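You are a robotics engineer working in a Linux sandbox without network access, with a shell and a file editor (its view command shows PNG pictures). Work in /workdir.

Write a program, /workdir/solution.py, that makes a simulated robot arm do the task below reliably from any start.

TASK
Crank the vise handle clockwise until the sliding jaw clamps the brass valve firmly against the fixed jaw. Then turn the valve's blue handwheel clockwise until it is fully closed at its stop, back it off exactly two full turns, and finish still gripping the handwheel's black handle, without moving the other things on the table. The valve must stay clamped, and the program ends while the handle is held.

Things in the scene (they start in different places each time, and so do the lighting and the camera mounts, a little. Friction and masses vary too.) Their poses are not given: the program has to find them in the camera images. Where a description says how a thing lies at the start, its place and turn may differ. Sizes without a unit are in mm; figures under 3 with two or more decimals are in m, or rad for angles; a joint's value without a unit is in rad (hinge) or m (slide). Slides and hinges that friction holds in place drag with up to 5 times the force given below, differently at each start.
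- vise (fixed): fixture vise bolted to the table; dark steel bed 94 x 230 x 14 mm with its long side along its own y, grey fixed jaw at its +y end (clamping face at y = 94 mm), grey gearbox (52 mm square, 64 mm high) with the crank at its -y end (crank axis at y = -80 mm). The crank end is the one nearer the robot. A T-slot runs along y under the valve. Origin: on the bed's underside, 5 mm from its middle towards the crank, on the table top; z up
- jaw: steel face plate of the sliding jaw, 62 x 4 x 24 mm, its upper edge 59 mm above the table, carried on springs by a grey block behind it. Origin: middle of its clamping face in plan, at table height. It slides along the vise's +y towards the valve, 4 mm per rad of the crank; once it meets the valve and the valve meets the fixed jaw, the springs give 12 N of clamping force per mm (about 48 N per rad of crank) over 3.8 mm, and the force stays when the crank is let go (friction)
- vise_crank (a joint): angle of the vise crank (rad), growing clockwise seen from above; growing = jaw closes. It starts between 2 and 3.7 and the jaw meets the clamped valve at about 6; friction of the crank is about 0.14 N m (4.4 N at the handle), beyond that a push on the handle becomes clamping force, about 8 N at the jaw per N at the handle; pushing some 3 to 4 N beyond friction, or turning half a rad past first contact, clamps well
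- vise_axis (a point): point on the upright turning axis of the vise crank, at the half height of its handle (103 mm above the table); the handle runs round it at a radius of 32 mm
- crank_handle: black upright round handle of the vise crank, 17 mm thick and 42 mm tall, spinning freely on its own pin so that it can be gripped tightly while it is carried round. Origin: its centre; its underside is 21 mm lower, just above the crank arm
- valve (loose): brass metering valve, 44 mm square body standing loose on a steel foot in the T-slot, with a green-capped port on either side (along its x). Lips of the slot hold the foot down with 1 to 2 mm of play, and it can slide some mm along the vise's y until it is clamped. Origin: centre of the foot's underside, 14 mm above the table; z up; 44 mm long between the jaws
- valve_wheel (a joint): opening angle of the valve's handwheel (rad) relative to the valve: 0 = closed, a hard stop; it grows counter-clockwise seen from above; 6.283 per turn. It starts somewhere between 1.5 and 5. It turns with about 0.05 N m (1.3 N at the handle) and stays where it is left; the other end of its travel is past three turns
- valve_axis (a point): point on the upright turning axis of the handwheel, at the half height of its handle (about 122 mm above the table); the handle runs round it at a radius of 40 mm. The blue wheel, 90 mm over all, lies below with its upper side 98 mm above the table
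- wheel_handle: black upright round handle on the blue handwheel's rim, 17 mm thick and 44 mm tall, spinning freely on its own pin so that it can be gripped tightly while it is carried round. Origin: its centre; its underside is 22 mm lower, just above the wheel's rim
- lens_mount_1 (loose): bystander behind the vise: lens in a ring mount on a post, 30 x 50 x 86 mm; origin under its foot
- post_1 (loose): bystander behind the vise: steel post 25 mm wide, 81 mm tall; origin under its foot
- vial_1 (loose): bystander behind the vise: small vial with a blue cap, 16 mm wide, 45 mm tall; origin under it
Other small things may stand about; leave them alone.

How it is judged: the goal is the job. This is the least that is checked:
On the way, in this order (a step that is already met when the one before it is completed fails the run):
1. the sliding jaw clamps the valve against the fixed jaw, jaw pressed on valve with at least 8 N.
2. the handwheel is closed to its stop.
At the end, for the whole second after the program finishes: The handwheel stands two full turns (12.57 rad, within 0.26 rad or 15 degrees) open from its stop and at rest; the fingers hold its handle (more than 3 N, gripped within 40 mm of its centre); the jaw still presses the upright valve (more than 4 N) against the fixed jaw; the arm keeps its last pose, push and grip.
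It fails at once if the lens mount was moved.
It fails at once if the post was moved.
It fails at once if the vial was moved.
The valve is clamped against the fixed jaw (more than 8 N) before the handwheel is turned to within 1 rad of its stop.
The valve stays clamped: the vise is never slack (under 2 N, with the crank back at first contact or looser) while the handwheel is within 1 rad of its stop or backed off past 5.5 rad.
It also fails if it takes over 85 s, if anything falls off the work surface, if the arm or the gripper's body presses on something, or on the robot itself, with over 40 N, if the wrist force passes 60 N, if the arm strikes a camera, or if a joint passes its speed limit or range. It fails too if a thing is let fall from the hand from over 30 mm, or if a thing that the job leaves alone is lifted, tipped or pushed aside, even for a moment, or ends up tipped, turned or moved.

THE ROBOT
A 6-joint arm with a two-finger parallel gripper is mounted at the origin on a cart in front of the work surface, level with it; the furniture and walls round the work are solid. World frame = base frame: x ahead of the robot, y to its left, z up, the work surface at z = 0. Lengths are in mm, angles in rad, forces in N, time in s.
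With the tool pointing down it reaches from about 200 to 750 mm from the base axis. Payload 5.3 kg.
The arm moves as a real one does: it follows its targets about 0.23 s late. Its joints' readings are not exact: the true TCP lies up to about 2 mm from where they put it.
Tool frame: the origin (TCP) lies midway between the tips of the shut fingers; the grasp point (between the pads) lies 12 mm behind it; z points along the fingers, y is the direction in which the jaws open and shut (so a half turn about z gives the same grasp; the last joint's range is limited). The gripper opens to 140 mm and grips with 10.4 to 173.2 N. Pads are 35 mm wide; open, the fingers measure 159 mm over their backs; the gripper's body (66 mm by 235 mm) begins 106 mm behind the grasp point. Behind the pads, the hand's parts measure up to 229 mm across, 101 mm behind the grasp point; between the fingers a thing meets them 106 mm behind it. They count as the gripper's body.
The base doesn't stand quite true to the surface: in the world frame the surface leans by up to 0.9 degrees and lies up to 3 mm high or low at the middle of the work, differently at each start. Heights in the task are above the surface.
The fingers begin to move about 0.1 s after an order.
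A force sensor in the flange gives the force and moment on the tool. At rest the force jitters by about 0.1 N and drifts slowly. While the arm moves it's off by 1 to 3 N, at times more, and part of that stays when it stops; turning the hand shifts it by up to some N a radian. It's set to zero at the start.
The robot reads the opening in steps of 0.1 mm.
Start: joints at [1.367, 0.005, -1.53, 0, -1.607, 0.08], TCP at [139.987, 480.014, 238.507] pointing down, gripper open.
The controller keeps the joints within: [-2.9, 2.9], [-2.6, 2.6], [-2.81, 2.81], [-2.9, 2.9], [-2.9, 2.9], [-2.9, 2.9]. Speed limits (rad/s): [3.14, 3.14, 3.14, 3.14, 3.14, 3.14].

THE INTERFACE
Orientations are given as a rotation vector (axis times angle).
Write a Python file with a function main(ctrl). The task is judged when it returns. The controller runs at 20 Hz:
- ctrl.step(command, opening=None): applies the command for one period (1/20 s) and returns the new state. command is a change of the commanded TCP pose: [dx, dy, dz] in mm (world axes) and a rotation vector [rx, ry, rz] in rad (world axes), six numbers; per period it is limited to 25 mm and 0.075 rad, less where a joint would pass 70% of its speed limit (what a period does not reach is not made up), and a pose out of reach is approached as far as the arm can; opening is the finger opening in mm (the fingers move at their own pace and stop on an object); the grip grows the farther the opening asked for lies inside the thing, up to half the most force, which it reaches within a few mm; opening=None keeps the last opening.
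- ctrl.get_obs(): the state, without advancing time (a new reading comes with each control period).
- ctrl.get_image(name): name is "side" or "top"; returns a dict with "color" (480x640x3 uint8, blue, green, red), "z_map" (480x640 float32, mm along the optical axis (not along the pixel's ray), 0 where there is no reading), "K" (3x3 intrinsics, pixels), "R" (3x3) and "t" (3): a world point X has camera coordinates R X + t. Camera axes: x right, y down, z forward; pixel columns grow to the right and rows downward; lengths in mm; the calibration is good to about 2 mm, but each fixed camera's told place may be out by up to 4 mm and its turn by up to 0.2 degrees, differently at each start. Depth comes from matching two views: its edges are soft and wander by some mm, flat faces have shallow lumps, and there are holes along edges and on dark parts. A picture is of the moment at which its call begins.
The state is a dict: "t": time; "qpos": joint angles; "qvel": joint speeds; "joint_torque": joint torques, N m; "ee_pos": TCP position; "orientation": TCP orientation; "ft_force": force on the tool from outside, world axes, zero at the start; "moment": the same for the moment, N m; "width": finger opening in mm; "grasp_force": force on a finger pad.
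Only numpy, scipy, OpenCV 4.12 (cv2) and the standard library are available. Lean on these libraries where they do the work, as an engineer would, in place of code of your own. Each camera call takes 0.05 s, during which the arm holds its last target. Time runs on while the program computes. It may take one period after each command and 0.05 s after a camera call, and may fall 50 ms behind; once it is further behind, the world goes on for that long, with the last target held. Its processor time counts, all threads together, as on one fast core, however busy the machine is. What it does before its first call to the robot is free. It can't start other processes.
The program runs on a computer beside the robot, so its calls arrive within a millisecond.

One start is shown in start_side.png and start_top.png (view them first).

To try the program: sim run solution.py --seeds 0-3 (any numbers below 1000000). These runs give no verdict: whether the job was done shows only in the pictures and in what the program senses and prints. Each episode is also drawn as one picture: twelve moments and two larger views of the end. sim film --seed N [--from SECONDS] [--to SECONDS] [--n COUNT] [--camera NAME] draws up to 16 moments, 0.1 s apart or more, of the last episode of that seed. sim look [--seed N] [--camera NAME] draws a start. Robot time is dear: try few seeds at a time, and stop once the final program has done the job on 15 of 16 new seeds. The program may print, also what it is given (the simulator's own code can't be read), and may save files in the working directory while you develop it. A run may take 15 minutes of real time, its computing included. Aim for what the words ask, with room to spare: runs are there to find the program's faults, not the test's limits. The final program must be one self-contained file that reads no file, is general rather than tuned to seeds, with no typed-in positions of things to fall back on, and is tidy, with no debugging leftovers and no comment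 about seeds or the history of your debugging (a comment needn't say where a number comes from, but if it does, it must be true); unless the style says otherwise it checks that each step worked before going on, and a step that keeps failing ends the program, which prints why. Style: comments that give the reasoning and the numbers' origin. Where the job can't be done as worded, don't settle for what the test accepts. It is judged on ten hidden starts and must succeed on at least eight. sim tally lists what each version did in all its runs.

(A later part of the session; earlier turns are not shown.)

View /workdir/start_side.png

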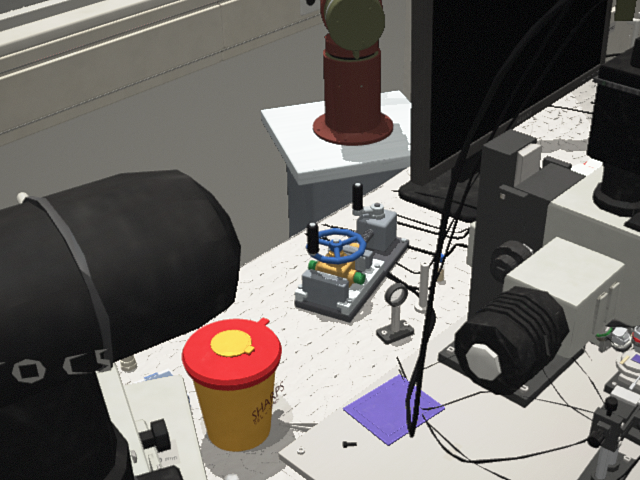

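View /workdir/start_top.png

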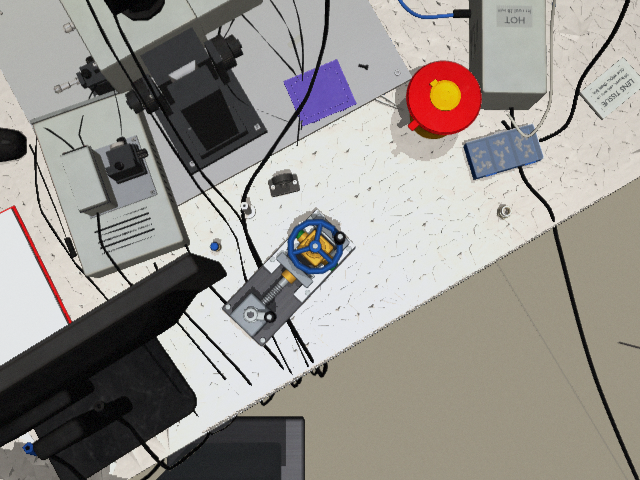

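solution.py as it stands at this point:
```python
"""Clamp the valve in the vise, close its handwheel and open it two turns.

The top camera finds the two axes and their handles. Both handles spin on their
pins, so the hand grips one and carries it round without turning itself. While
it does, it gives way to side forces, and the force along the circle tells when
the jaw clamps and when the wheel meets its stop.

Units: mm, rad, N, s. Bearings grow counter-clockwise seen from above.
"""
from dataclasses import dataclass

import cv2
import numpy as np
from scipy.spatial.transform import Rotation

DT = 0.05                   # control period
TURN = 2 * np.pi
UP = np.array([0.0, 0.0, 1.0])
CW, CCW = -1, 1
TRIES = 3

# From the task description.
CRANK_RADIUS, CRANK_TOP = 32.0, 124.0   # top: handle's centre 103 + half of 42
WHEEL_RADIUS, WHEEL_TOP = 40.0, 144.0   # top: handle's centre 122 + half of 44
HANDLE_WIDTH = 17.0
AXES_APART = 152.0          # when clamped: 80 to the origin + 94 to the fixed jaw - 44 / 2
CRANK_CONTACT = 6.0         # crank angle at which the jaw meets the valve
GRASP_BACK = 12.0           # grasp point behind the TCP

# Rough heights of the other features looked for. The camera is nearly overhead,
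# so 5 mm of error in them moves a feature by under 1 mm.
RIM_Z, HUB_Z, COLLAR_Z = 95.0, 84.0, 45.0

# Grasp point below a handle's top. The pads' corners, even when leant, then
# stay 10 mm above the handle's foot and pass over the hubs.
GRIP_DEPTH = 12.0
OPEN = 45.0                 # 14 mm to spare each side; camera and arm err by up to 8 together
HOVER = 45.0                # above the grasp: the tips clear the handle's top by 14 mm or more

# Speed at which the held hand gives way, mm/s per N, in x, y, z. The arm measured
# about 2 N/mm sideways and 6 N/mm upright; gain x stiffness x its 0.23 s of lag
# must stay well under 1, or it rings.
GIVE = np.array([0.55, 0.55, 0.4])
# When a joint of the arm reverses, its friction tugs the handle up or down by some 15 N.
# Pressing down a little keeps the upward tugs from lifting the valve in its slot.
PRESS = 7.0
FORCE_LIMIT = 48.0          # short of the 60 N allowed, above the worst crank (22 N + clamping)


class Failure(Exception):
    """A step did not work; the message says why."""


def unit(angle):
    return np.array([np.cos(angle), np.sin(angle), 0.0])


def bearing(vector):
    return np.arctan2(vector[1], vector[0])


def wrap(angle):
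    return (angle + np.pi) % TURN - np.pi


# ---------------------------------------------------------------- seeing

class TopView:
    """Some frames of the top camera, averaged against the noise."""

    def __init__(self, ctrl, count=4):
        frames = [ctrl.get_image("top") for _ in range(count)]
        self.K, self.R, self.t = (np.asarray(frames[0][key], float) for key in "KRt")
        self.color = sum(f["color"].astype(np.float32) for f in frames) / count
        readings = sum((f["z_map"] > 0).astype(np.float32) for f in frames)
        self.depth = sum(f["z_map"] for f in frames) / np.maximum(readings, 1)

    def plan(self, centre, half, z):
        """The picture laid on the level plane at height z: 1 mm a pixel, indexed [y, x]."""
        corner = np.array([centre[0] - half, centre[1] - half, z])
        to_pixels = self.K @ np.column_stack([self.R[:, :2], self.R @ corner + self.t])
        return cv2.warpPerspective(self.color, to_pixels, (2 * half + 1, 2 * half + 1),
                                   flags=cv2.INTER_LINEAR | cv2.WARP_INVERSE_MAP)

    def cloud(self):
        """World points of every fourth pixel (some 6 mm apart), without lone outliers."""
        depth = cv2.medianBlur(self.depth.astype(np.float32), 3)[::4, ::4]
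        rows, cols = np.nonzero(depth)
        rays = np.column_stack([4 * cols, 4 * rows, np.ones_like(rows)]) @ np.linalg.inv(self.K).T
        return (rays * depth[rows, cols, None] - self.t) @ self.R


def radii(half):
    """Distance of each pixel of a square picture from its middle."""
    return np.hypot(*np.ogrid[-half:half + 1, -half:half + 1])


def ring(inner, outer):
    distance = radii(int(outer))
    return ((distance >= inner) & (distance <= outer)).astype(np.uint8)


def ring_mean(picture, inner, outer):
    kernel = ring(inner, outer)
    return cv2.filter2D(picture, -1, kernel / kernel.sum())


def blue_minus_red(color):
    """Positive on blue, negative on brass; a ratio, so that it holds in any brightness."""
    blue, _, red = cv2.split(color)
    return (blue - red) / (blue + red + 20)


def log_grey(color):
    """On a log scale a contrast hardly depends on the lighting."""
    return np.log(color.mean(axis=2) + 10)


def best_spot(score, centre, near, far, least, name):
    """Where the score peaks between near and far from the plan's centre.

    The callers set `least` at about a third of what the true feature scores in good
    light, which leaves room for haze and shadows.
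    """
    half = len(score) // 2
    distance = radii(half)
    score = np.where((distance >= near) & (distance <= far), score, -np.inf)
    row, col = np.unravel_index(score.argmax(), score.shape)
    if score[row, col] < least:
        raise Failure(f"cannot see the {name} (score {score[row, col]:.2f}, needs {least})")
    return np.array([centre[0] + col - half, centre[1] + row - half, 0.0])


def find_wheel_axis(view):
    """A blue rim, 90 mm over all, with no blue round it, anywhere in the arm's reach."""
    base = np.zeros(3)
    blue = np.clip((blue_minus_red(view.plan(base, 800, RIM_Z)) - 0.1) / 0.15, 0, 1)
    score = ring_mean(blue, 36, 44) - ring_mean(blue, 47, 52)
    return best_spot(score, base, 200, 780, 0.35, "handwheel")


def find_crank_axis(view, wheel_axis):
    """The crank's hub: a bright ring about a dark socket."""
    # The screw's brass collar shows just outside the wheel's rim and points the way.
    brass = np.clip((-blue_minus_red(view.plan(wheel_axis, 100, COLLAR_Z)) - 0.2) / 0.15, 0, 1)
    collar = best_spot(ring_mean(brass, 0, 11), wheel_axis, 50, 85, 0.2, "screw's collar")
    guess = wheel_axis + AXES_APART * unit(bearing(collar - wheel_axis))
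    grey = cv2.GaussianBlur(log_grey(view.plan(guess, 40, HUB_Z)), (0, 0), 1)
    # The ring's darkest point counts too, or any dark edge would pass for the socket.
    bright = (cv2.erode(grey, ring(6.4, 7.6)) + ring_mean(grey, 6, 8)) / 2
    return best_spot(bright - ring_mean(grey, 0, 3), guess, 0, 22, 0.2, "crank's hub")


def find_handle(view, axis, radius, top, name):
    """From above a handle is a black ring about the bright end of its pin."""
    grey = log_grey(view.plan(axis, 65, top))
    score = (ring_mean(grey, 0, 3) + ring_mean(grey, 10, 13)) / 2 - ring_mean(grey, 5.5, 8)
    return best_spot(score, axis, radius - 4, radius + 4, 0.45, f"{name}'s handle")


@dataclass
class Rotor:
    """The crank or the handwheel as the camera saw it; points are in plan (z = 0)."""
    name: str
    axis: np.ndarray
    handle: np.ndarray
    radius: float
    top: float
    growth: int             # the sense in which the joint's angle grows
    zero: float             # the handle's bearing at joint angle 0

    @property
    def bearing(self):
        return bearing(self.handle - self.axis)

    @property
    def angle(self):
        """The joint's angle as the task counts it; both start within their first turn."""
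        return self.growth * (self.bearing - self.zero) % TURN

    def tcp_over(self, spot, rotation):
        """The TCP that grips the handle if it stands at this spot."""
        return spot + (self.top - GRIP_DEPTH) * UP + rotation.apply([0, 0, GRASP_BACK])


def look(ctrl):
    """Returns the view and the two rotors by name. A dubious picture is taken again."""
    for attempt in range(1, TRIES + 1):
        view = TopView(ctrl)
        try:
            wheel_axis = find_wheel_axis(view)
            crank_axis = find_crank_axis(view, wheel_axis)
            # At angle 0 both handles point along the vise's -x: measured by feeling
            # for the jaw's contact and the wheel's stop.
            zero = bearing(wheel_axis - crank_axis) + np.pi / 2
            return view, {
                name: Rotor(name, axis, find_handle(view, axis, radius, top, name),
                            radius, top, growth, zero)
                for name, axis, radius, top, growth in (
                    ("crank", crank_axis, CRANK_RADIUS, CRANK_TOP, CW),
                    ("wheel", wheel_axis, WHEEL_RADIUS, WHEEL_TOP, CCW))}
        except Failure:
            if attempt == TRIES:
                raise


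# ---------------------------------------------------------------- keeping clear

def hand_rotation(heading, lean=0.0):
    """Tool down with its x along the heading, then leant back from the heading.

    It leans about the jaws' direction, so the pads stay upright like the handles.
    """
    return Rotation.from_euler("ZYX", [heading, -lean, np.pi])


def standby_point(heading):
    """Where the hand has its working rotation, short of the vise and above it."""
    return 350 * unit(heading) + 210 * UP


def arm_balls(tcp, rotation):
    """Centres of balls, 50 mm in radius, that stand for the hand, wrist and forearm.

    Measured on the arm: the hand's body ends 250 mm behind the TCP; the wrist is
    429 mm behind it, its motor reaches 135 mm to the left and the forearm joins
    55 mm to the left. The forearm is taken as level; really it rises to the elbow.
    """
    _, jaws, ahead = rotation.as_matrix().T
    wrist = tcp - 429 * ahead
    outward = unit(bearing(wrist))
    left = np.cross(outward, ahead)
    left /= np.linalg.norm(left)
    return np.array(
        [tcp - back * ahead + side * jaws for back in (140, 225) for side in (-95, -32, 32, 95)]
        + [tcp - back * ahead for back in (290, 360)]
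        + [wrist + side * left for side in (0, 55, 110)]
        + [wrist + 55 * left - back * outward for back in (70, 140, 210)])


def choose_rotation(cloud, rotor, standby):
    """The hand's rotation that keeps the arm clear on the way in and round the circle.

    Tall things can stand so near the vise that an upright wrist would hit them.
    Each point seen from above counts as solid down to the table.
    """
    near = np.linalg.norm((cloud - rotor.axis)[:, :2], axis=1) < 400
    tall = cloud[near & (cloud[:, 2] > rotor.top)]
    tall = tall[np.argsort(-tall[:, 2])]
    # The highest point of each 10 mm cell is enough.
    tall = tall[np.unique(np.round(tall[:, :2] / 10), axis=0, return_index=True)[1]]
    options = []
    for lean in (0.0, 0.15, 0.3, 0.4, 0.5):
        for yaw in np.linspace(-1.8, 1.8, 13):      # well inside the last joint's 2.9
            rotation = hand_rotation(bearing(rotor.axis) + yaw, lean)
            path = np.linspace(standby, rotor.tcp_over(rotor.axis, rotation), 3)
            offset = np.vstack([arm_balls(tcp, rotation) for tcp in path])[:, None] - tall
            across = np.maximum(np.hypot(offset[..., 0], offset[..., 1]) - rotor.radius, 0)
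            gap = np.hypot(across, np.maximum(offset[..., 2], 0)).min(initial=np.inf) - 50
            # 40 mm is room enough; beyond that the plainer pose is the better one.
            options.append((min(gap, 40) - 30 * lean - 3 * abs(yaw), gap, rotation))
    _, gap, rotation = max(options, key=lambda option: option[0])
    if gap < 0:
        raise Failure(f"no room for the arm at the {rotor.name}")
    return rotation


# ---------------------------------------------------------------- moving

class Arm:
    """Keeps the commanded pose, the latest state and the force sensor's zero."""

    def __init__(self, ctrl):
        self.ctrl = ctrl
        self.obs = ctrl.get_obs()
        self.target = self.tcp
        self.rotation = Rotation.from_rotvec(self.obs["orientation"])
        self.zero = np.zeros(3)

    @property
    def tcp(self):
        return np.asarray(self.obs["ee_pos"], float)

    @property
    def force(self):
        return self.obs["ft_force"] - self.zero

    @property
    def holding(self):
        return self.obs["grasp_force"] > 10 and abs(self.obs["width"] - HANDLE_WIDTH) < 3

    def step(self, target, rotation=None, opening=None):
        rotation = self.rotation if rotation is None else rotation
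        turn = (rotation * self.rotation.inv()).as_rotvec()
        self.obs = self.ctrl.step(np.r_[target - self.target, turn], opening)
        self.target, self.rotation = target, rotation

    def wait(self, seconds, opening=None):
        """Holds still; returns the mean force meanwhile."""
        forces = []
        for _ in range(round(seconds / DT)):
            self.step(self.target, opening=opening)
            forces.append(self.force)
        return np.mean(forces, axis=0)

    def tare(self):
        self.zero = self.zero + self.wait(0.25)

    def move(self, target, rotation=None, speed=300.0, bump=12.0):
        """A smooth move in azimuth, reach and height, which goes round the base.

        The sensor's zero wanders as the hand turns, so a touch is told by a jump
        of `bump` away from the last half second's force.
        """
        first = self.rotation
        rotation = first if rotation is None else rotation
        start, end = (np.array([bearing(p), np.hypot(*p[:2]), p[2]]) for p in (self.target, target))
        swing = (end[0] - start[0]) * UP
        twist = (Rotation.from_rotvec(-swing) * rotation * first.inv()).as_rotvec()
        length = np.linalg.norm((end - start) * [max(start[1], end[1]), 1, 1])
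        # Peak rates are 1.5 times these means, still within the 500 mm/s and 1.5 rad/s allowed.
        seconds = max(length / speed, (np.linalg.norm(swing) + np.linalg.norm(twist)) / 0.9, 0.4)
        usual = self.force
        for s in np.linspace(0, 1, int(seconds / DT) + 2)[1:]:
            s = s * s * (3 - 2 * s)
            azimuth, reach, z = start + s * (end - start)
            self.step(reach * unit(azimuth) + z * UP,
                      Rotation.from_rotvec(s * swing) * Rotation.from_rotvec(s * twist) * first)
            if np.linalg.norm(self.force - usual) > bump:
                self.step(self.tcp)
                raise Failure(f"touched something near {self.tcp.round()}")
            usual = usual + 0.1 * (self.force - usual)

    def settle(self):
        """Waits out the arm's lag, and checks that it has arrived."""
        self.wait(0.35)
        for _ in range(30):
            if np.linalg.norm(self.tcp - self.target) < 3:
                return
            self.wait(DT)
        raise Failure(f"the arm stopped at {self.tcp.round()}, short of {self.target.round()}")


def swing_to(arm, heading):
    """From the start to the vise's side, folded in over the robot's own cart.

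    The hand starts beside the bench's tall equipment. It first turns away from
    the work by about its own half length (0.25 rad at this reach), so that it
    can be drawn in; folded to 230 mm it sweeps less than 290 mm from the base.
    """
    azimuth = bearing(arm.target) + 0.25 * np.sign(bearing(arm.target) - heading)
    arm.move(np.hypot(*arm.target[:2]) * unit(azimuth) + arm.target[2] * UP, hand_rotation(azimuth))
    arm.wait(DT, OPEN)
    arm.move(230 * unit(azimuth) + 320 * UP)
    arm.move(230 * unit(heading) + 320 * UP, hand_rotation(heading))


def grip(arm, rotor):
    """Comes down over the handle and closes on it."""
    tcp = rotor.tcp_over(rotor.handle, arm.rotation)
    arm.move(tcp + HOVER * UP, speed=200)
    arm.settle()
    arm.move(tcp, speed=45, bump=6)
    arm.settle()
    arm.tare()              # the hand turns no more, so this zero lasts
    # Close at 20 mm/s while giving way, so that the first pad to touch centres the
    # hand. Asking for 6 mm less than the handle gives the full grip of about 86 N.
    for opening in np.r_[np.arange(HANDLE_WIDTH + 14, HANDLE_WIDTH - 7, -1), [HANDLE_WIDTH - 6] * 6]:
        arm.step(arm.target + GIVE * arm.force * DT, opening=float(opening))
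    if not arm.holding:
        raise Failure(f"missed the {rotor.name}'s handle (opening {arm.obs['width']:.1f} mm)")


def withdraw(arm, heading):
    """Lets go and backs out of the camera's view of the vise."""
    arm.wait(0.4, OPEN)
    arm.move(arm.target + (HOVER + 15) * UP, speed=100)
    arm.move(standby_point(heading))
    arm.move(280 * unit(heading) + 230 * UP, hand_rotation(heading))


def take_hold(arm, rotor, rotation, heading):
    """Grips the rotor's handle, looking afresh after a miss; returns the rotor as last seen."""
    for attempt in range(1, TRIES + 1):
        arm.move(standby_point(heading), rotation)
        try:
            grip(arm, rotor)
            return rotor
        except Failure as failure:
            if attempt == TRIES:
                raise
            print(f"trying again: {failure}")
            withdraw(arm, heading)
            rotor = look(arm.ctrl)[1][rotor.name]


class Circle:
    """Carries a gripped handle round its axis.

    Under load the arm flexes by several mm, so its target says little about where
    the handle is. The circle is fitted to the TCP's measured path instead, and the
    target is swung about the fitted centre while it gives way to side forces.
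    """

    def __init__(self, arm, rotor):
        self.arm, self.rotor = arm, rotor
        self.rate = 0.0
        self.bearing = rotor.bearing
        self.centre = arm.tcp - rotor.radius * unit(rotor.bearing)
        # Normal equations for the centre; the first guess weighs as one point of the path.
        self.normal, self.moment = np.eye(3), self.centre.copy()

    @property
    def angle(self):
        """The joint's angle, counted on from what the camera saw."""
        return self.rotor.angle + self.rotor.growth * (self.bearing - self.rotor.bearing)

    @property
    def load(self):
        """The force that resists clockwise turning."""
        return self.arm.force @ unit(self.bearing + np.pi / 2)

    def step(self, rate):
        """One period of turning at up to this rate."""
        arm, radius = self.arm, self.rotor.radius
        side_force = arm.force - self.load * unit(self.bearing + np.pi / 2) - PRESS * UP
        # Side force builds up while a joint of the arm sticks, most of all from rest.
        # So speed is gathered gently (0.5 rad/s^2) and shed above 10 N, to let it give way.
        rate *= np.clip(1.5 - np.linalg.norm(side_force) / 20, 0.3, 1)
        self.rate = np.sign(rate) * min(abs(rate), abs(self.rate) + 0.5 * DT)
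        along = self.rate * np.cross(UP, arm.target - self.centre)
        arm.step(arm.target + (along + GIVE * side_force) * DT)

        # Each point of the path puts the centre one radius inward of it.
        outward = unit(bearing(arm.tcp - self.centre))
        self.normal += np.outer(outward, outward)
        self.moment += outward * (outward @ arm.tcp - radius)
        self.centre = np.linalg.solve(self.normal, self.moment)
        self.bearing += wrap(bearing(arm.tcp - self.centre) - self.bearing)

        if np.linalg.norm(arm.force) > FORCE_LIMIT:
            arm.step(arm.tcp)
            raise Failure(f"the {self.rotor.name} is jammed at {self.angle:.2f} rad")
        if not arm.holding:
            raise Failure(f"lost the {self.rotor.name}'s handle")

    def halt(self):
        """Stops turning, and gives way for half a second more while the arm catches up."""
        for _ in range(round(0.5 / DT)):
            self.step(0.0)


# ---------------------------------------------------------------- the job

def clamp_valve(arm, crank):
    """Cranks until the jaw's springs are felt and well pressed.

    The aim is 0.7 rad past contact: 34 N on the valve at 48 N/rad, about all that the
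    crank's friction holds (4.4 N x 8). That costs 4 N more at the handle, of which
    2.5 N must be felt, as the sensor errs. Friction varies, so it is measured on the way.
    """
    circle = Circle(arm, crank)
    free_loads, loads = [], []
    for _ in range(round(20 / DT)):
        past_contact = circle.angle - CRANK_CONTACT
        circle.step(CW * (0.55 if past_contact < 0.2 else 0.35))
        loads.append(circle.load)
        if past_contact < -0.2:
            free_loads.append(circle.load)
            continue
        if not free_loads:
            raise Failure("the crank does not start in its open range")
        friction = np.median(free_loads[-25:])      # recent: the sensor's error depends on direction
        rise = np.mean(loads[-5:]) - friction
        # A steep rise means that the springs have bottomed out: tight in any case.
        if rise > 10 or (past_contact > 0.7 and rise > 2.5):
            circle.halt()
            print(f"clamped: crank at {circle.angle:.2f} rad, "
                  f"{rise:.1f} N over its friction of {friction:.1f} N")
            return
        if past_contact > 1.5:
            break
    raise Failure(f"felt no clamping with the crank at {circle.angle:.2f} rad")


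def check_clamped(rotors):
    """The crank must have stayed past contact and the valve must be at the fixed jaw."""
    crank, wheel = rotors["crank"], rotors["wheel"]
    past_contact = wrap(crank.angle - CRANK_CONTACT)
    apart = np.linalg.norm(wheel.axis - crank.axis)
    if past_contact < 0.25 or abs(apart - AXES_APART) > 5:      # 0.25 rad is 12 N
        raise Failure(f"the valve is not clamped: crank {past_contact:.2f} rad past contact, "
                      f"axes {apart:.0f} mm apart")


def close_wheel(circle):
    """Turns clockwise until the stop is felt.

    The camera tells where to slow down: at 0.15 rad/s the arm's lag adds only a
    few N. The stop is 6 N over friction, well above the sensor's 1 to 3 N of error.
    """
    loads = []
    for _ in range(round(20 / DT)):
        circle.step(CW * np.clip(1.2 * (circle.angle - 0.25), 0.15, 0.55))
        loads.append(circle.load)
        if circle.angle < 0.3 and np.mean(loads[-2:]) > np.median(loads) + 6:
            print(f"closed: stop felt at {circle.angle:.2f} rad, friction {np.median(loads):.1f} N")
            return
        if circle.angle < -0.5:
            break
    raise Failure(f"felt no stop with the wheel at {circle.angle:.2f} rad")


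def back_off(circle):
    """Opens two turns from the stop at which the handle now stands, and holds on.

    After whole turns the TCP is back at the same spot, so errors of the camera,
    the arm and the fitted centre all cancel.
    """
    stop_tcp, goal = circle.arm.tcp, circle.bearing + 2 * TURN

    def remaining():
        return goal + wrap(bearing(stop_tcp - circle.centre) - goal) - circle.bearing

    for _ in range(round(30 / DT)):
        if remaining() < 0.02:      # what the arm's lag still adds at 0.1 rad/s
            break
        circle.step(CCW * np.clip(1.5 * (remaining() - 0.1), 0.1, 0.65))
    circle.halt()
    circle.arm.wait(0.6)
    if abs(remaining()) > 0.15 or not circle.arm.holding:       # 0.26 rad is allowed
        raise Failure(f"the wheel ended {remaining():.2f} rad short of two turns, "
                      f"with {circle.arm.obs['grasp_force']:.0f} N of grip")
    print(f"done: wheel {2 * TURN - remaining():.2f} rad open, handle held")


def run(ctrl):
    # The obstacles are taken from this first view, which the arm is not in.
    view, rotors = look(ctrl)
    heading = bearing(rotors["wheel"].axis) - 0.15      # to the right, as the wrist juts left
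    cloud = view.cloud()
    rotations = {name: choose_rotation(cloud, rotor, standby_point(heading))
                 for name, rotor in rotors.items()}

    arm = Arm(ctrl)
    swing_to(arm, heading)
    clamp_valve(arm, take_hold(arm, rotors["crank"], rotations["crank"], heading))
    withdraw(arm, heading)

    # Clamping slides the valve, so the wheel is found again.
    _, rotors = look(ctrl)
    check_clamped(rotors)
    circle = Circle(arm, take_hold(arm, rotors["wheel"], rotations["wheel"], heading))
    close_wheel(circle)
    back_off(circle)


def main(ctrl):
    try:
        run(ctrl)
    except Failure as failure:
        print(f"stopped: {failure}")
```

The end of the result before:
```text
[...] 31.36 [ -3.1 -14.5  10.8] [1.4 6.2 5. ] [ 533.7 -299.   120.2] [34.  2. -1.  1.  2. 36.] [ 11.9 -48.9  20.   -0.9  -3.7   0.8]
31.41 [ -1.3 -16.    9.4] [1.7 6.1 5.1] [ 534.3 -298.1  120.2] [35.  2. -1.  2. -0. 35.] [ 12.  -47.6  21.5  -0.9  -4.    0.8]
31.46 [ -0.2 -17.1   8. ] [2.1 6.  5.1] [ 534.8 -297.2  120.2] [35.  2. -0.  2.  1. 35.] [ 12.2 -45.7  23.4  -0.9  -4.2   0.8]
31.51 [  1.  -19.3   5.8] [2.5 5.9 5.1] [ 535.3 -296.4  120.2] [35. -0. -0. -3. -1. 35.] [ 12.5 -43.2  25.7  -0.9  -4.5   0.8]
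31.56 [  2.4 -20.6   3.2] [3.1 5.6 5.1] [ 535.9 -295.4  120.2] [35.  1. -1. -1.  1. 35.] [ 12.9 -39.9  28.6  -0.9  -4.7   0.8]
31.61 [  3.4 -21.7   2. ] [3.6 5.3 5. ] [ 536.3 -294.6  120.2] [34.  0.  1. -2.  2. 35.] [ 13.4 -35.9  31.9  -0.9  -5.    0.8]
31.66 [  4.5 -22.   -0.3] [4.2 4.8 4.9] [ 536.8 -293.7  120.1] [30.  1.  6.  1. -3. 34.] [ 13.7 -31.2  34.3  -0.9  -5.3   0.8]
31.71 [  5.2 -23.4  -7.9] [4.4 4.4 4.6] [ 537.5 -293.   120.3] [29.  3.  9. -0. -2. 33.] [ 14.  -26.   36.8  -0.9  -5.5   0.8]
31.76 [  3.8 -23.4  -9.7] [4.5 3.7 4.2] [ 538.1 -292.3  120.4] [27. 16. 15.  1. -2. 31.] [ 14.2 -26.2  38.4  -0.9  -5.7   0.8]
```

```bash
cd /workdir; python3 - <<'E'
s=open('solution.py').read()
def rep(a,b):
    global s
    assert a in s,a
    s=s.replace(a,b)
rep("camera and arm err by up to 8 together","camera and arm err by 10 or so at worst")
rep("folded to 230 mm it sweeps less than 290 mm from the base","drawn in to 230 mm, its corners stay within 290 mm of the base")
rep("FORCE_LIMIT = 48.0          # short of the 60 N allowed, above the worst crank (22 N + clamping)","FORCE_LIMIT = 52.0          # short of the 60 N allowed; such a tug reaches some 35 N from rest")
open('solution.py','w').write(s)
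E
cat solution.py > retry.py; cat >> retry.py <<'E'
_look=look;N=[0]
def look(ctrl):
    v,r=_look(ctrl);N[0]+=1
    if N[0]==1: r['crank'].handle=r['crank'].handle+[0,-32,0]
    return v,r
def clamp_valve(arm,c): raise Failure(f"test over, holding={arm.holding} t={arm.obs['t']}")
E
sim run retry.py --seeds 3; sim run solution.py --seeds 100-107
```

```text
seed 3: ran (10.32 s, 0.32 s of it while the program computed)
  peaks (forces smoothed over 0.04 s; joint_speed as a share of its limit): {'wrist_N': 49.66, 'joint_speed': 0.48}
  printed:
    trying again: touched something near [ 435. -286.  116.]
    stopped: touched something near [ 436. -286.  117.]
seed 3 drawn, picture: /workdir/pics/film_60_3.png
1 run
seed 100: ran (60.8 s, 0.5 s of it while the program computed)
  peaks (forces smoothed over 0.04 s; joint_speed as a share of its limit): {'wrist_N': 20.82, 'joint_speed': 0.53}
  printed:
    clamped: crank at 6.79 rad, 3.0 N over its friction of 5.5 N
    closed: stop felt at -0.02 rad, friction 2.9 N
    done: wheel 12.57 rad open, handle held
seed 101: ran (64.42 s, 0.52 s of it while the program computed)
  peaks (forces smoothed over 0.04 s; joint_speed as a share of its limit): {'wrist_N': 33.36, 'joint_speed': 0.47}
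  printed:
    clamped: crank at 6.79 rad, 3.3 N over its friction of 5.7 N
    closed: stop felt at -0.02 rad, friction 4.6 N
    done: wheel 12.57 rad open, handle held
seed 102: ran (64.25 s, 0.5 s of it while the program computed)
  peaks (forces smoothed over 0.04 s; joint_speed as a share of its limit): {'wrist_N': 21.07, 'joint_speed': 0.54}
  printed:
    clamped: crank at 6.81 rad, 3.6 N over its friction of 5.0 N
    closed: stop felt at -0.02 rad, friction 2.8 N
    done: wheel 12.57 rad open, handle held
seed 103: ran (67.38 s, 0.53 s of it while the program computed)
  peaks (forces smoothed over 0.04 s; joint_speed as a share of its limit): {'wrist_N': 22.9, 'joint_speed': 0.6}
  printed:
    clamped: crank at 6.83 rad, 3.3 N over its friction of 4.8 N
    closed: stop felt at -0.02 rad, friction 4.4 N
    done: wheel 12.57 rad open, handle held
seed 104: ran (64.58 s, 0.48 s of it while the program computed)
  peaks (forces smoothed over 0.04 s; joint_speed as a share of its limit): {'wrist_N': 23.7, 'joint_speed': 0.48}
  printed:
    clamped: crank at 6.79 rad, 3.1 N over its friction of 5.1 N
    closed: stop felt at -0.02 rad, friction 4.2 N
    done: wheel 12.57 rad open, handle held
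seed 105: ran (66.01 s, 0.51 s of it while the program computed)
  peaks (forces smoothed over 0.04 s; joint_speed as a share of its limit): {'wrist_N': 29.98, 'joint_speed': 0.54}
  printed:
    clamped: crank at 6.81 rad, 3.1 N over its friction of 5.4 N
    closed: stop felt at -0.01 rad, friction 4.1 N
    done: wheel 12.57 rad open, handle held
seed 106: ran (63.53 s, 0.53 s of it while the program computed)
  peaks (forces smoothed over 0.04 s; joint_speed as a share of its limit): {'wrist_N': 21.71, 'joint_speed': 0.6}
  printed:
    clamped: crank at 6.81 rad, 2.8 N over its friction of 5.6 N
    closed: stop felt at -0.03 rad, friction 5.9 N
    done: wheel 12.57 rad open, handle held
seed 107: ran (60.07 s, 0.52 s of it while the program computed)
  peaks (forces smoothed over 0.04 s; joint_speed as a share of its limit): {'wrist_N': 23.91, 'joint_speed': 0.55}
  printed:
    clamped: crank at 6.80 rad, 4.7 N over its friction of 4.8 N
    closed: stop felt at -0.02 rad, friction 5.2 N
    done: wheel 12.57 rad open, handle held
seed 100 drawn, picture: /workdir/pics/film_68_100.png
seed 101 drawn, picture: /workdir/pics/film_68_101.png
seed 102 drawn, picture: /workdir/pics/film_68_102.png
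seed 103 drawn, picture: /workdir/pics/film_68_103.png
seed 104 drawn, picture: /workdir/pics/film_68_104.png
seed 105 drawn, picture: /workdir/pics/film_68_105.png
seed 106 drawn, picture: /workdir/pics/film_68_106.png
seed 107 drawn, picture: /workdir/pics/film_68_107.png
8 run
```

```bash
cd /workdir; python3 - <<'E'
s=open('solution.py').read()
def rep(a,b):
    global s
    assert a in s,a
    s=s.replace(a,b)
rep("""                self.step(self.tcp)
                raise Failure(f"touched something near {self.tcp.round()}")
""","""                push, spot = self.force - usual, self.tcp
                self.step(spot + 8 * push / np.linalg.norm(push))       # shy 8 mm away from it
                self.wait(0.6)
                raise Failure(f"touched something near {spot.round()}")
""")
rep("    arm.move(tcp, speed=45, bump=6)\n","    arm.move(tcp, speed=30, bump=6)     # slow enough to stop should a finger land on the handle\n")
open('solution.py','w').write(s)
E
tail -6 retry.py > r.txt; cat solution.py r.txt > retry.py; sim run retry.py --seeds 3
```

View /workdir/pics/film_68_103.png

```text
seed 3: ran (20.62 s, 0.53 s of it while the program computed)
  peaks (forces smoothed over 0.04 s; joint_speed as a share of its limit): {'wrist_N': 35.64, 'joint_speed': 0.48}
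  printed:
    trying again: touched something near [ 435. -286.  117.]
    stopped: test over, holding=True t=19.325
seed 3 drawn, picture: /workdir/pics/film_69_3.png
1 run
```

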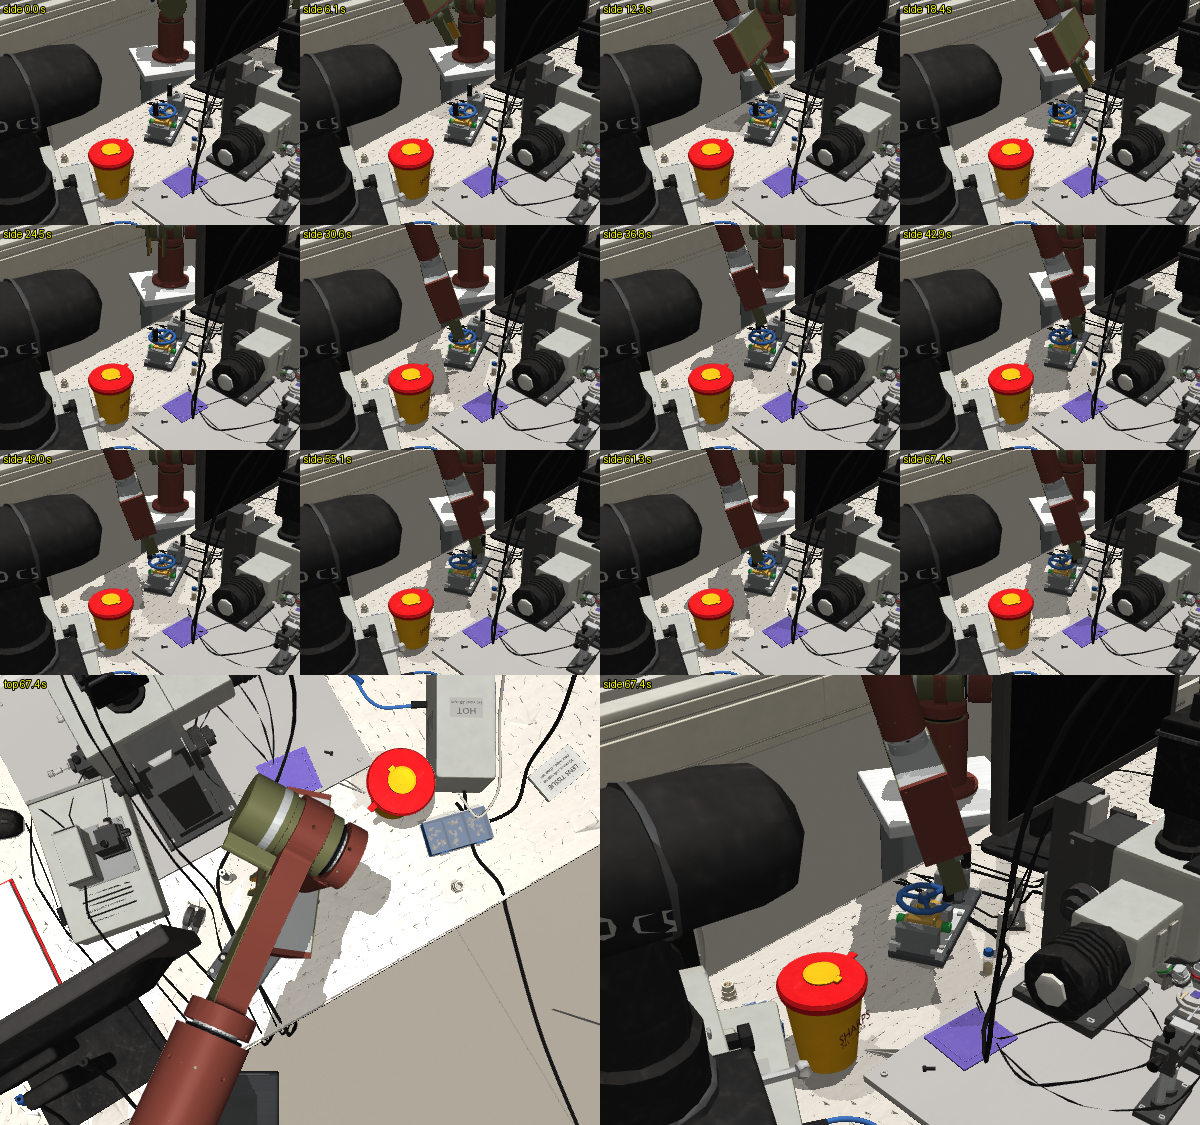

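```bash
cd /workdir; sim run solution.py --seeds 200-207 | grep -v -e printed -e drawn
```

```bash
cd /workdir; sim run solution.py --seeds 208-215 | grep -v -e printed -e drawn; python3 - <<'E'
import cv2,glob,numpy as np
T=[]
for s in range(200,216):
    I=cv2.imread(glob.glob(f'pics/film_*_{s}.png')[0])
    a=cv2.resize(I[75:195,90:220],(234,216),interpolation=cv2.INTER_CUBIC);b=cv2.resize(I[825:1065,780:1040],(234,216))
    t=np.hstack([a,b]);cv2.putText(t,str(s),(4,16),0,.6,(0,255,255),2);T.append(t)
cv2.imwrite('a.png',np.vstack([np.hstack(T[i:i+4]) for i in range(0,16,4)]))
E
```

View /workdir/a.png

```text
seed 200: ran (66.91 s, 0.56 s of it while the program computed)
  peaks (forces smoothed over 0.04 s; joint_speed as a share of its limit): {'wrist_N': 23.3, 'joint_speed': 0.53}
    clamped: crank at 6.82 rad, 3.1 N over its friction of 6.0 N
    closed: stop felt at -0.02 rad, friction 2.9 N
    done: wheel 12.57 rad open, handle held
seed 201: ran (63.31 s, 0.56 s of it while the program computed)
  peaks (forces smoothed over 0.04 s; joint_speed as a share of its limit): {'wrist_N': 27.05, 'joint_speed': 0.55}
    clamped: crank at 6.82 rad, 4.0 N over its friction of 4.9 N
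    closed: stop felt at -0.01 rad, friction 2.2 N
    done: wheel 12.58 rad open, handle held
seed 202: ran (63.49 s, 0.49 s of it while the program computed)
  peaks (forces smoothed over 0.04 s; joint_speed as a share of its limit): {'wrist_N': 27.41, 'joint_speed': 0.48}
    clamped: crank at 6.78 rad, 3.1 N over its friction of 5.1 N
    closed: stop felt at -0.03 rad, friction 4.2 N
    done: wheel 12.57 rad open, handle held
seed 203: ran (66.68 s, 0.58 s of it while the program computed)
  peaks (forces smoothed over 0.04 s; joint_speed as a share of its limit): {'wrist_N': 29.47, 'joint_speed': 0.54}
    clamped: crank at 6.78 rad, 4.0 N over its friction of 5.3 N
    closed: stop felt at -0.02 rad, friction 2.2 N
    done: wheel 12.57 rad open, handle held
seed 204: ran (65.78 s, 0.47 s of it while the program computed)
  peaks (forces smoothed over 0.04 s; joint_speed as a share of its limit): {'wrist_N': 26.13, 'joint_speed': 0.59}
    clamped: crank at 6.81 rad, 2.9 N over its friction of 5.9 N
    closed: stop felt at -0.01 rad, friction 4.4 N
    done: wheel 12.57 rad open, handle held
seed 205: ran (62.26 s, 0.46 s of it while the program computed)
  peaks (forces smoothed over 0.04 s; joint_speed as a share of its limit): {'wrist_N': 33.51, 'joint_speed': 0.48}
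    clamped: crank at 6.80 rad, 2.8 N over its friction of 5.7 N
    closed: stop felt at -0.01 rad, friction 2.4 N
    done: wheel 12.58 rad open, handle held
seed 206: ran (60.05 s, 0.5 s of it while the program computed)
  peaks (forces smoothed over 0.04 s; joint_speed as a share of its limit): {'wrist_N': 30.35, 'joint_speed': 0.42}
    clamped: crank at 6.80 rad, 3.8 N over its friction of 5.4 N
    closed: stop felt at -0.02 rad, friction 3.8 N
    done: wheel 12.57 rad open, handle held
seed 207: ran (65.58 s, 0.53 s of it while the program computed)
  peaks (forces smoothed over 0.04 s; joint_speed as a share of its limit): {'wrist_N': 25.08, 'joint_speed': 0.6}
    clamped: crank at 6.83 rad, 3.2 N over its friction of 5.0 N
    closed: stop felt at -0.03 rad, friction 6.4 N
    done: wheel 12.57 rad open, handle held
8 run
```

```text
seed 208: ran (62.59 s, 0.54 s of it while the program computed)
  peaks (forces smoothed over 0.04 s; joint_speed as a share of its limit): {'wrist_N': 25.5, 'joint_speed': 0.55}
    clamped: crank at 6.80 rad, 3.3 N over its friction of 5.4 N
    closed: stop felt at -0.01 rad, friction 2.4 N
    done: wheel 12.57 rad open, handle held
seed 209: ran (60.6 s, 0.5 s of it while the program computed)
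  peaks (forces smoothed over 0.04 s; joint_speed as a share of its limit): {'wrist_N': 21.4, 'joint_speed': 0.54}
    clamped: crank at 6.82 rad, 4.5 N over its friction of 5.3 N
    closed: stop felt at -0.02 rad, friction 5.3 N
    done: wheel 12.57 rad open, handle held
seed 210: ran (69.04 s, 0.49 s of it while the program computed)
  peaks (forces smoothed over 0.04 s; joint_speed as a share of its limit): {'wrist_N': 28.06, 'joint_speed': 0.6}
    clamped: crank at 6.82 rad, 2.8 N over its friction of 5.7 N
    closed: stop felt at -0.02 rad, friction 3.8 N
    done: wheel 12.57 rad open, handle held
seed 211: ran (64.81 s, 0.56 s of it while the program computed)
  peaks (forces smoothed over 0.04 s; joint_speed as a share of its limit): {'wrist_N': 26.97, 'joint_speed': 0.56}
    clamped: crank at 6.82 rad, 3.2 N over its friction of 4.9 N
    closed: stop felt at -0.01 rad, friction 2.0 N
    done: wheel 12.58 rad open, handle held
seed 212: ran (64.13 s, 0.48 s of it while the program computed)
  peaks (forces smoothed over 0.04 s; joint_speed as a share of its limit): {'wrist_N': 25.44, 'joint_speed': 0.55}
    clamped: crank at 6.80 rad, 3.7 N over its friction of 4.8 N
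    closed: stop felt at -0.02 rad, friction 5.3 N
    done: wheel 12.57 rad open, handle held
seed 213: ran (64.38 s, 0.53 s of it while the program computed)
  peaks (forces smoothed over 0.04 s; joint_speed as a share of its limit): {'wrist_N': 28.44, 'joint_speed': 0.53}
    clamped: crank at 6.77 rad, 4.3 N over its friction of 5.1 N
    closed: stop felt at -0.02 rad, friction 3.9 N
    done: wheel 12.57 rad open, handle held
seed 214: ran (64.73 s, 0.53 s of it while the program computed)
  peaks (forces smoothed over 0.04 s; joint_speed as a share of its limit): {'wrist_N': 25.16, 'joint_speed': 0.57}
    clamped: crank at 6.81 rad, 3.4 N over its friction of 5.2 N
    closed: stop felt at -0.01 rad, friction 2.6 N
    done: wheel 12.57 rad open, handle held
seed 215: ran (66.51 s, 0.51 s of it while the program computed)
  peaks (forces smoothed over 0.04 s; joint_speed as a share of its limit): {'wrist_N': 29.41, 'joint_speed': 0.55}
    clamped: crank at 6.81 rad, 3.5 N over its friction of 5.6 N
    closed: stop felt at -0.02 rad, friction 2.2 N
    done: wheel 12.57 rad open, handle held
8 run
```

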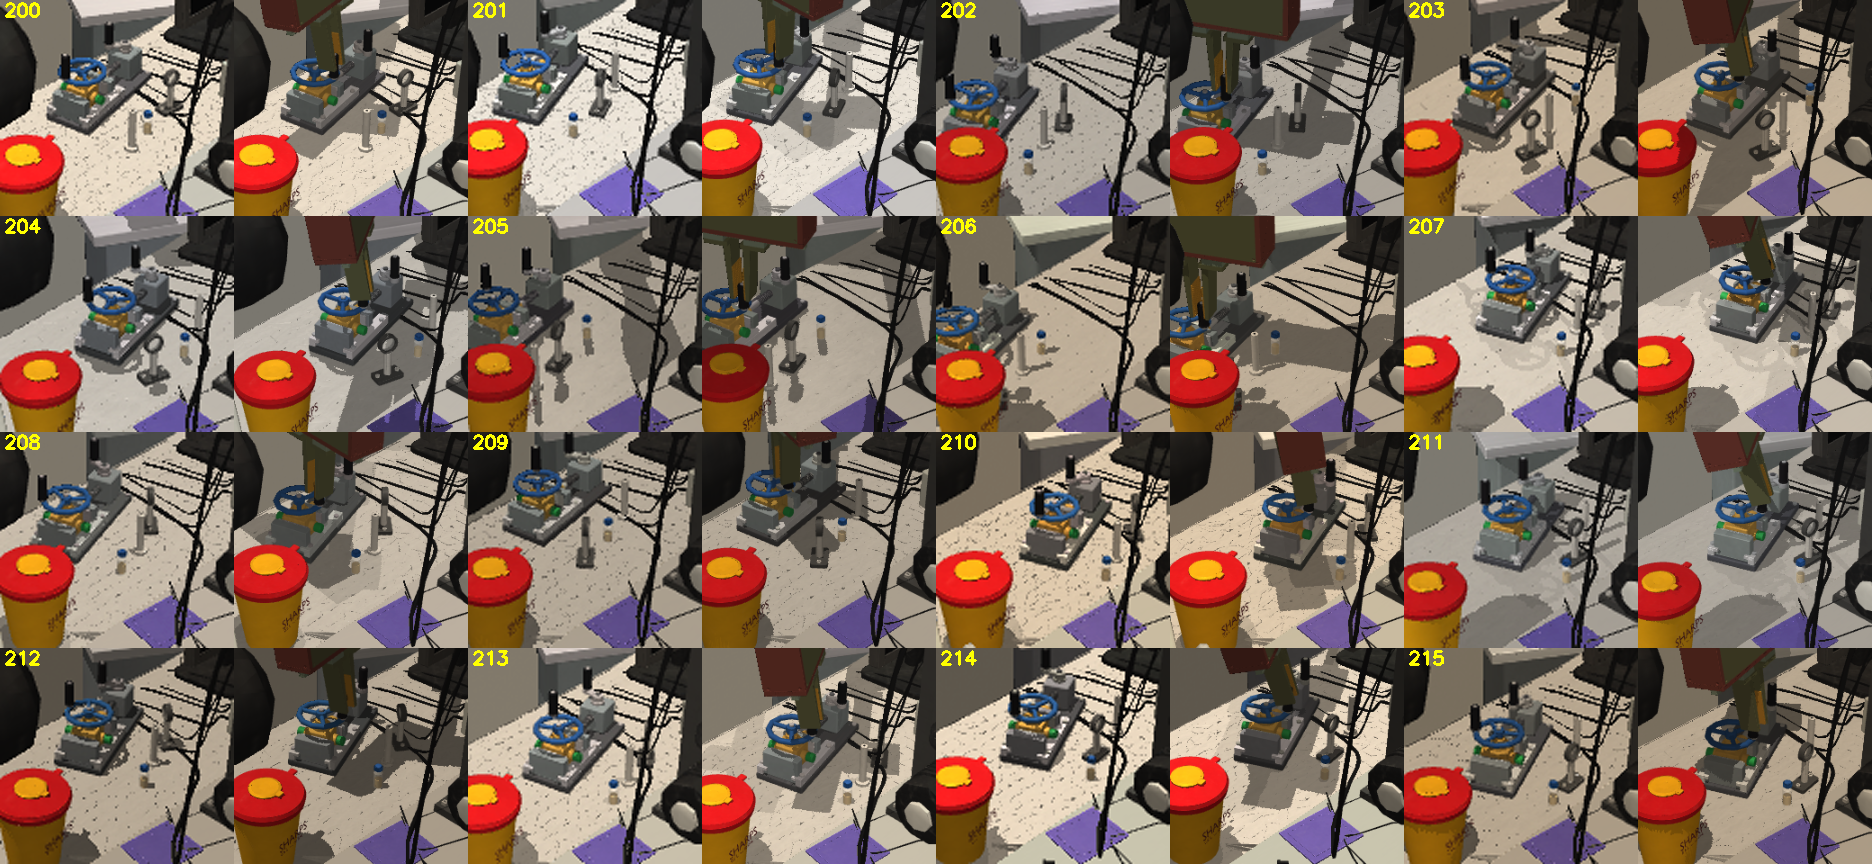

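```bash
cd /workdir; mkdir -p dev; mv *.pkl *.txt [a-d].png dev/; for f in *.py; do [ $f != solution.py ] && mv $f dev/; done; sim tally | tail -30; grep -n -i -e seed -e TRACE -e 'open(' solution.py; sed -n '/^class Circle/,$p' solution.py
```

```text
versions 1-3: 8 runs
version 4, dev.py: 3 runs, on seeds 1-3; peak wrist force 24 N, highest fall 0 mm, largest shift of a thing to be left alone 0 mm
version 5, dev.py: 3 runs, on seeds 3-5; peak wrist force 21 N, highest fall 0 mm, largest shift of a thing to be left alone 0 mm
version 6, dev.py: 2 runs, on seeds 3,5; peak wrist force 25 N, highest fall 0 mm, largest shift of a thing to be left alone 0 mm
version 7, dev.py: 2 runs, on seeds 3,5; peak wrist force 24 N, highest fall 0 mm, largest shift of a thing to be left alone 0 mm
version 8, per_dev.py: 30 runs, on seeds 10-39; peak wrist force 0 N, highest fall 0 mm, largest shift of a thing to be left alone 0 mm
version 9, dev.py: 1 runs, on seeds 6; peak wrist force 39 N, highest fall 0 mm, largest shift of a thing to be left alone 0 mm
version 10, cap.py: 8 runs, on seeds 6,15,17,20-21,24,33,35; peak wrist force 0 N, highest fall 0 mm, largest shift of a thing to be left alone 0 mm
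version 11, dev.py: 2 runs, on seeds 6,33; peak wrist force 38 N, highest fall 0 mm, largest shift of a thing to be left alone 0 mm
version 12, retry.py: 1 runs, on seeds 3; peak wrist force 50 N, highest fall 0 mm, largest shift of a thing to be left alone 0 mm
version 13, solution.py: 8 runs, on seeds 100-107; peak wrist force 33 N, highest fall 0 mm, largest shift of a thing to be left alone 0 mm
version 14, retry.py: 1 runs, on seeds 3; peak wrist force 36 N, highest fall 0 mm, largest shift of a thing to be left alone 0 mm
version 15, solution.py as it stands: 16 runs, on seeds 200-215; peak wrist force 34 N, highest fall 0 mm, largest shift of a thing to be left alone 0 mm
class Circle:
    """Carries a gripped handle round its axis.

    Under load the arm flexes by several mm, so its target says little about where
    the handle is. The circle is fitted to the TCP's measured path instead, and the
    target is swung about the fitted centre while it gives way to side forces.
    """

    def __init__(self, arm, rotor):
        self.arm, self.rotor = arm, rotor
        self.rate = 0.0
        self.bearing = rotor.bearing
        self.centre = arm.tcp - rotor.radius * unit(rotor.bearing)
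        # Normal equations for the centre; the first guess weighs as one point of the path.
        self.normal, self.moment = np.eye(3), self.centre.copy()

    @property
    def angle(self):
        """The joint's angle, counted on from what the camera saw."""
        return self.rotor.angle + self.rotor.growth * (self.bearing - self.rotor.bearing)

    @property
    def load(self):
        """The force that resists clockwise turning."""
        return self.arm.force @ unit(self.bearing + np.pi / 2)

    def step(self, rate):
        """One period of turning at up to this rate."""
        arm, radius = self.arm, self.rotor.radius
        side_force = arm.force - self.load * unit(self.bearing + np.pi / 2) - PRESS * UP
        # Side force builds up while a joint of the arm sticks, most of all from rest.
        # So speed is gathered gently (0.5 rad/s^2) and shed above 10 N, to let it give way.
        rate *= np.clip(1.5 - np.linalg.norm(side_force) / 20, 0.3, 1)
        self.rate = np.sign(rate) * min(abs(rate), abs(self.rate) + 0.5 * DT)
        along = self.rate * np.cross(UP, arm.target - self.centre)
        arm.step(arm.target + (along + GIVE * side_force) * DT)

        # Each point of the path puts the centre one radius inward of it.
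        outward = unit(bearing(arm.tcp - self.centre))
        self.normal += np.outer(outward, outward)
        self.moment += outward * (outward @ arm.tcp - radius)
        self.centre = np.linalg.solve(self.normal, self.moment)
        self.bearing += wrap(bearing(arm.tcp - self.centre) - self.bearing)

        if np.linalg.norm(arm.force) > FORCE_LIMIT:
            arm.step(arm.tcp)
            raise Failure(f"the {self.rotor.name} is jammed at {self.angle:.2f} rad")
        if not arm.holding:
            raise Failure(f"lost the {self.rotor.name}'s handle")

    def halt(self):
        """Stops turning, and gives way for half a second more while the arm catches up."""
        for _ in range(round(0.5 / DT)):
            self.step(0.0)


# ---------------------------------------------------------------- the job

def clamp_valve(arm, crank):
    """Cranks until the jaw's springs are felt and well pressed.

    The aim is 0.7 rad past contact: 34 N on the valve at 48 N/rad, about all that the
    crank's friction holds (4.4 N x 8). That costs 4 N more at the handle, of which
    2.5 N must be felt, as the sensor errs. Friction varies, so it is measured on the way.
    """
    circle = Circle(arm, crank)
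    free_loads, loads = [], []
    for _ in range(round(20 / DT)):
        past_contact = circle.angle - CRANK_CONTACT
        circle.step(CW * (0.55 if past_contact < 0.2 else 0.35))
        loads.append(circle.load)
        if past_contact < -0.2:
            free_loads.append(circle.load)
            continue
        if not free_loads:
            raise Failure("the crank does not start in its open range")
        friction = np.median(free_loads[-25:])      # recent: the sensor's error depends on direction
        rise = np.mean(loads[-5:]) - friction
        # A steep rise means that the springs have bottomed out: tight in any case.
        if rise > 10 or (past_contact > 0.7 and rise > 2.5):
            circle.halt()
            print(f"clamped: crank at {circle.angle:.2f} rad, "
                  f"{rise:.1f} N over its friction of {friction:.1f} N")
            return
        if past_contact > 1.5:
            break
    raise Failure(f"felt no clamping with the crank at {circle.angle:.2f} rad")


def check_clamped(rotors):
    """The crank must have stayed past contact and the valve must be at the fixed jaw."""
    crank, wheel = rotors["crank"], rotors["wheel"]
    past_contact = wrap(crank.angle - CRANK_CONTACT)
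    apart = np.linalg.norm(wheel.axis - crank.axis)
    if past_contact < 0.25 or abs(apart - AXES_APART) > 5:      # 0.25 rad is 12 N
        raise Failure(f"the valve is not clamped: crank {past_contact:.2f} rad past contact, "
                      f"axes {apart:.0f} mm apart")


def close_wheel(circle):
    """Turns clockwise until the stop is felt.

    The camera tells where to slow down: at 0.15 rad/s the arm's lag adds only a
    few N. The stop is 6 N over friction, well above the sensor's 1 to 3 N of error.
    """
    loads = []
    for _ in range(round(20 / DT)):
        circle.step(CW * np.clip(1.2 * (circle.angle - 0.25), 0.15, 0.55))
        loads.append(circle.load)
        if circle.angle < 0.3 and np.mean(loads[-2:]) > np.median(loads) + 6:
            print(f"closed: stop felt at {circle.angle:.2f} rad, friction {np.median(loads):.1f} N")
            return
        if circle.angle < -0.5:
            break
    raise Failure(f"felt no stop with the wheel at {circle.angle:.2f} rad")


def back_off(circle):
    """Opens two turns from the stop at which the handle now stands, and holds on.

    After whole turns the TCP is back at the same spot, so errors of the camera,
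    the arm and the fitted centre all cancel.
    """
    stop_tcp, goal = circle.arm.tcp, circle.bearing + 2 * TURN

    def remaining():
        return goal + wrap(bearing(stop_tcp - circle.centre) - goal) - circle.bearing

    for _ in range(round(30 / DT)):
        if remaining() < 0.02:      # what the arm's lag still adds at 0.1 rad/s
            break
        circle.step(CCW * np.clip(1.5 * (remaining() - 0.1), 0.1, 0.65))
    circle.halt()
    circle.arm.wait(0.6)
    if abs(remaining()) > 0.15 or not circle.arm.holding:       # 0.26 rad is allowed
        raise Failure(f"the wheel ended {remaining():.2f} rad short of two turns, "
                      f"with {circle.arm.obs['grasp_force']:.0f} N of grip")
    print(f"done: wheel {2 * TURN - remaining():.2f} rad open, handle held")


def run(ctrl):
    # The obstacles are taken from this first view, which the arm is not in.
    view, rotors = look(ctrl)
    heading = bearing(rotors["wheel"].axis) - 0.15      # to the right, as the wrist juts left
    cloud = view.cloud()
    rotations = {name: choose_rotation(cloud, rotor, standby_point(heading))
                 for name, rotor in rotors.items()}

    arm = Arm(ctrl)
    swing_to(arm, heading)
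    clamp_valve(arm, take_hold(arm, rotors["crank"], rotations["crank"], heading))
    withdraw(arm, heading)

    # Clamping slides the valve, so the wheel is found again.
    _, rotors = look(ctrl)
    check_clamped(rotors)
    circle = Circle(arm, take_hold(arm, rotors["wheel"], rotations["wheel"], heading))
    close_wheel(circle)
    back_off(circle)


def main(ctrl):
    try:
        run(ctrl)
    except Failure as failure:
        print(f"stopped: {failure}")
```

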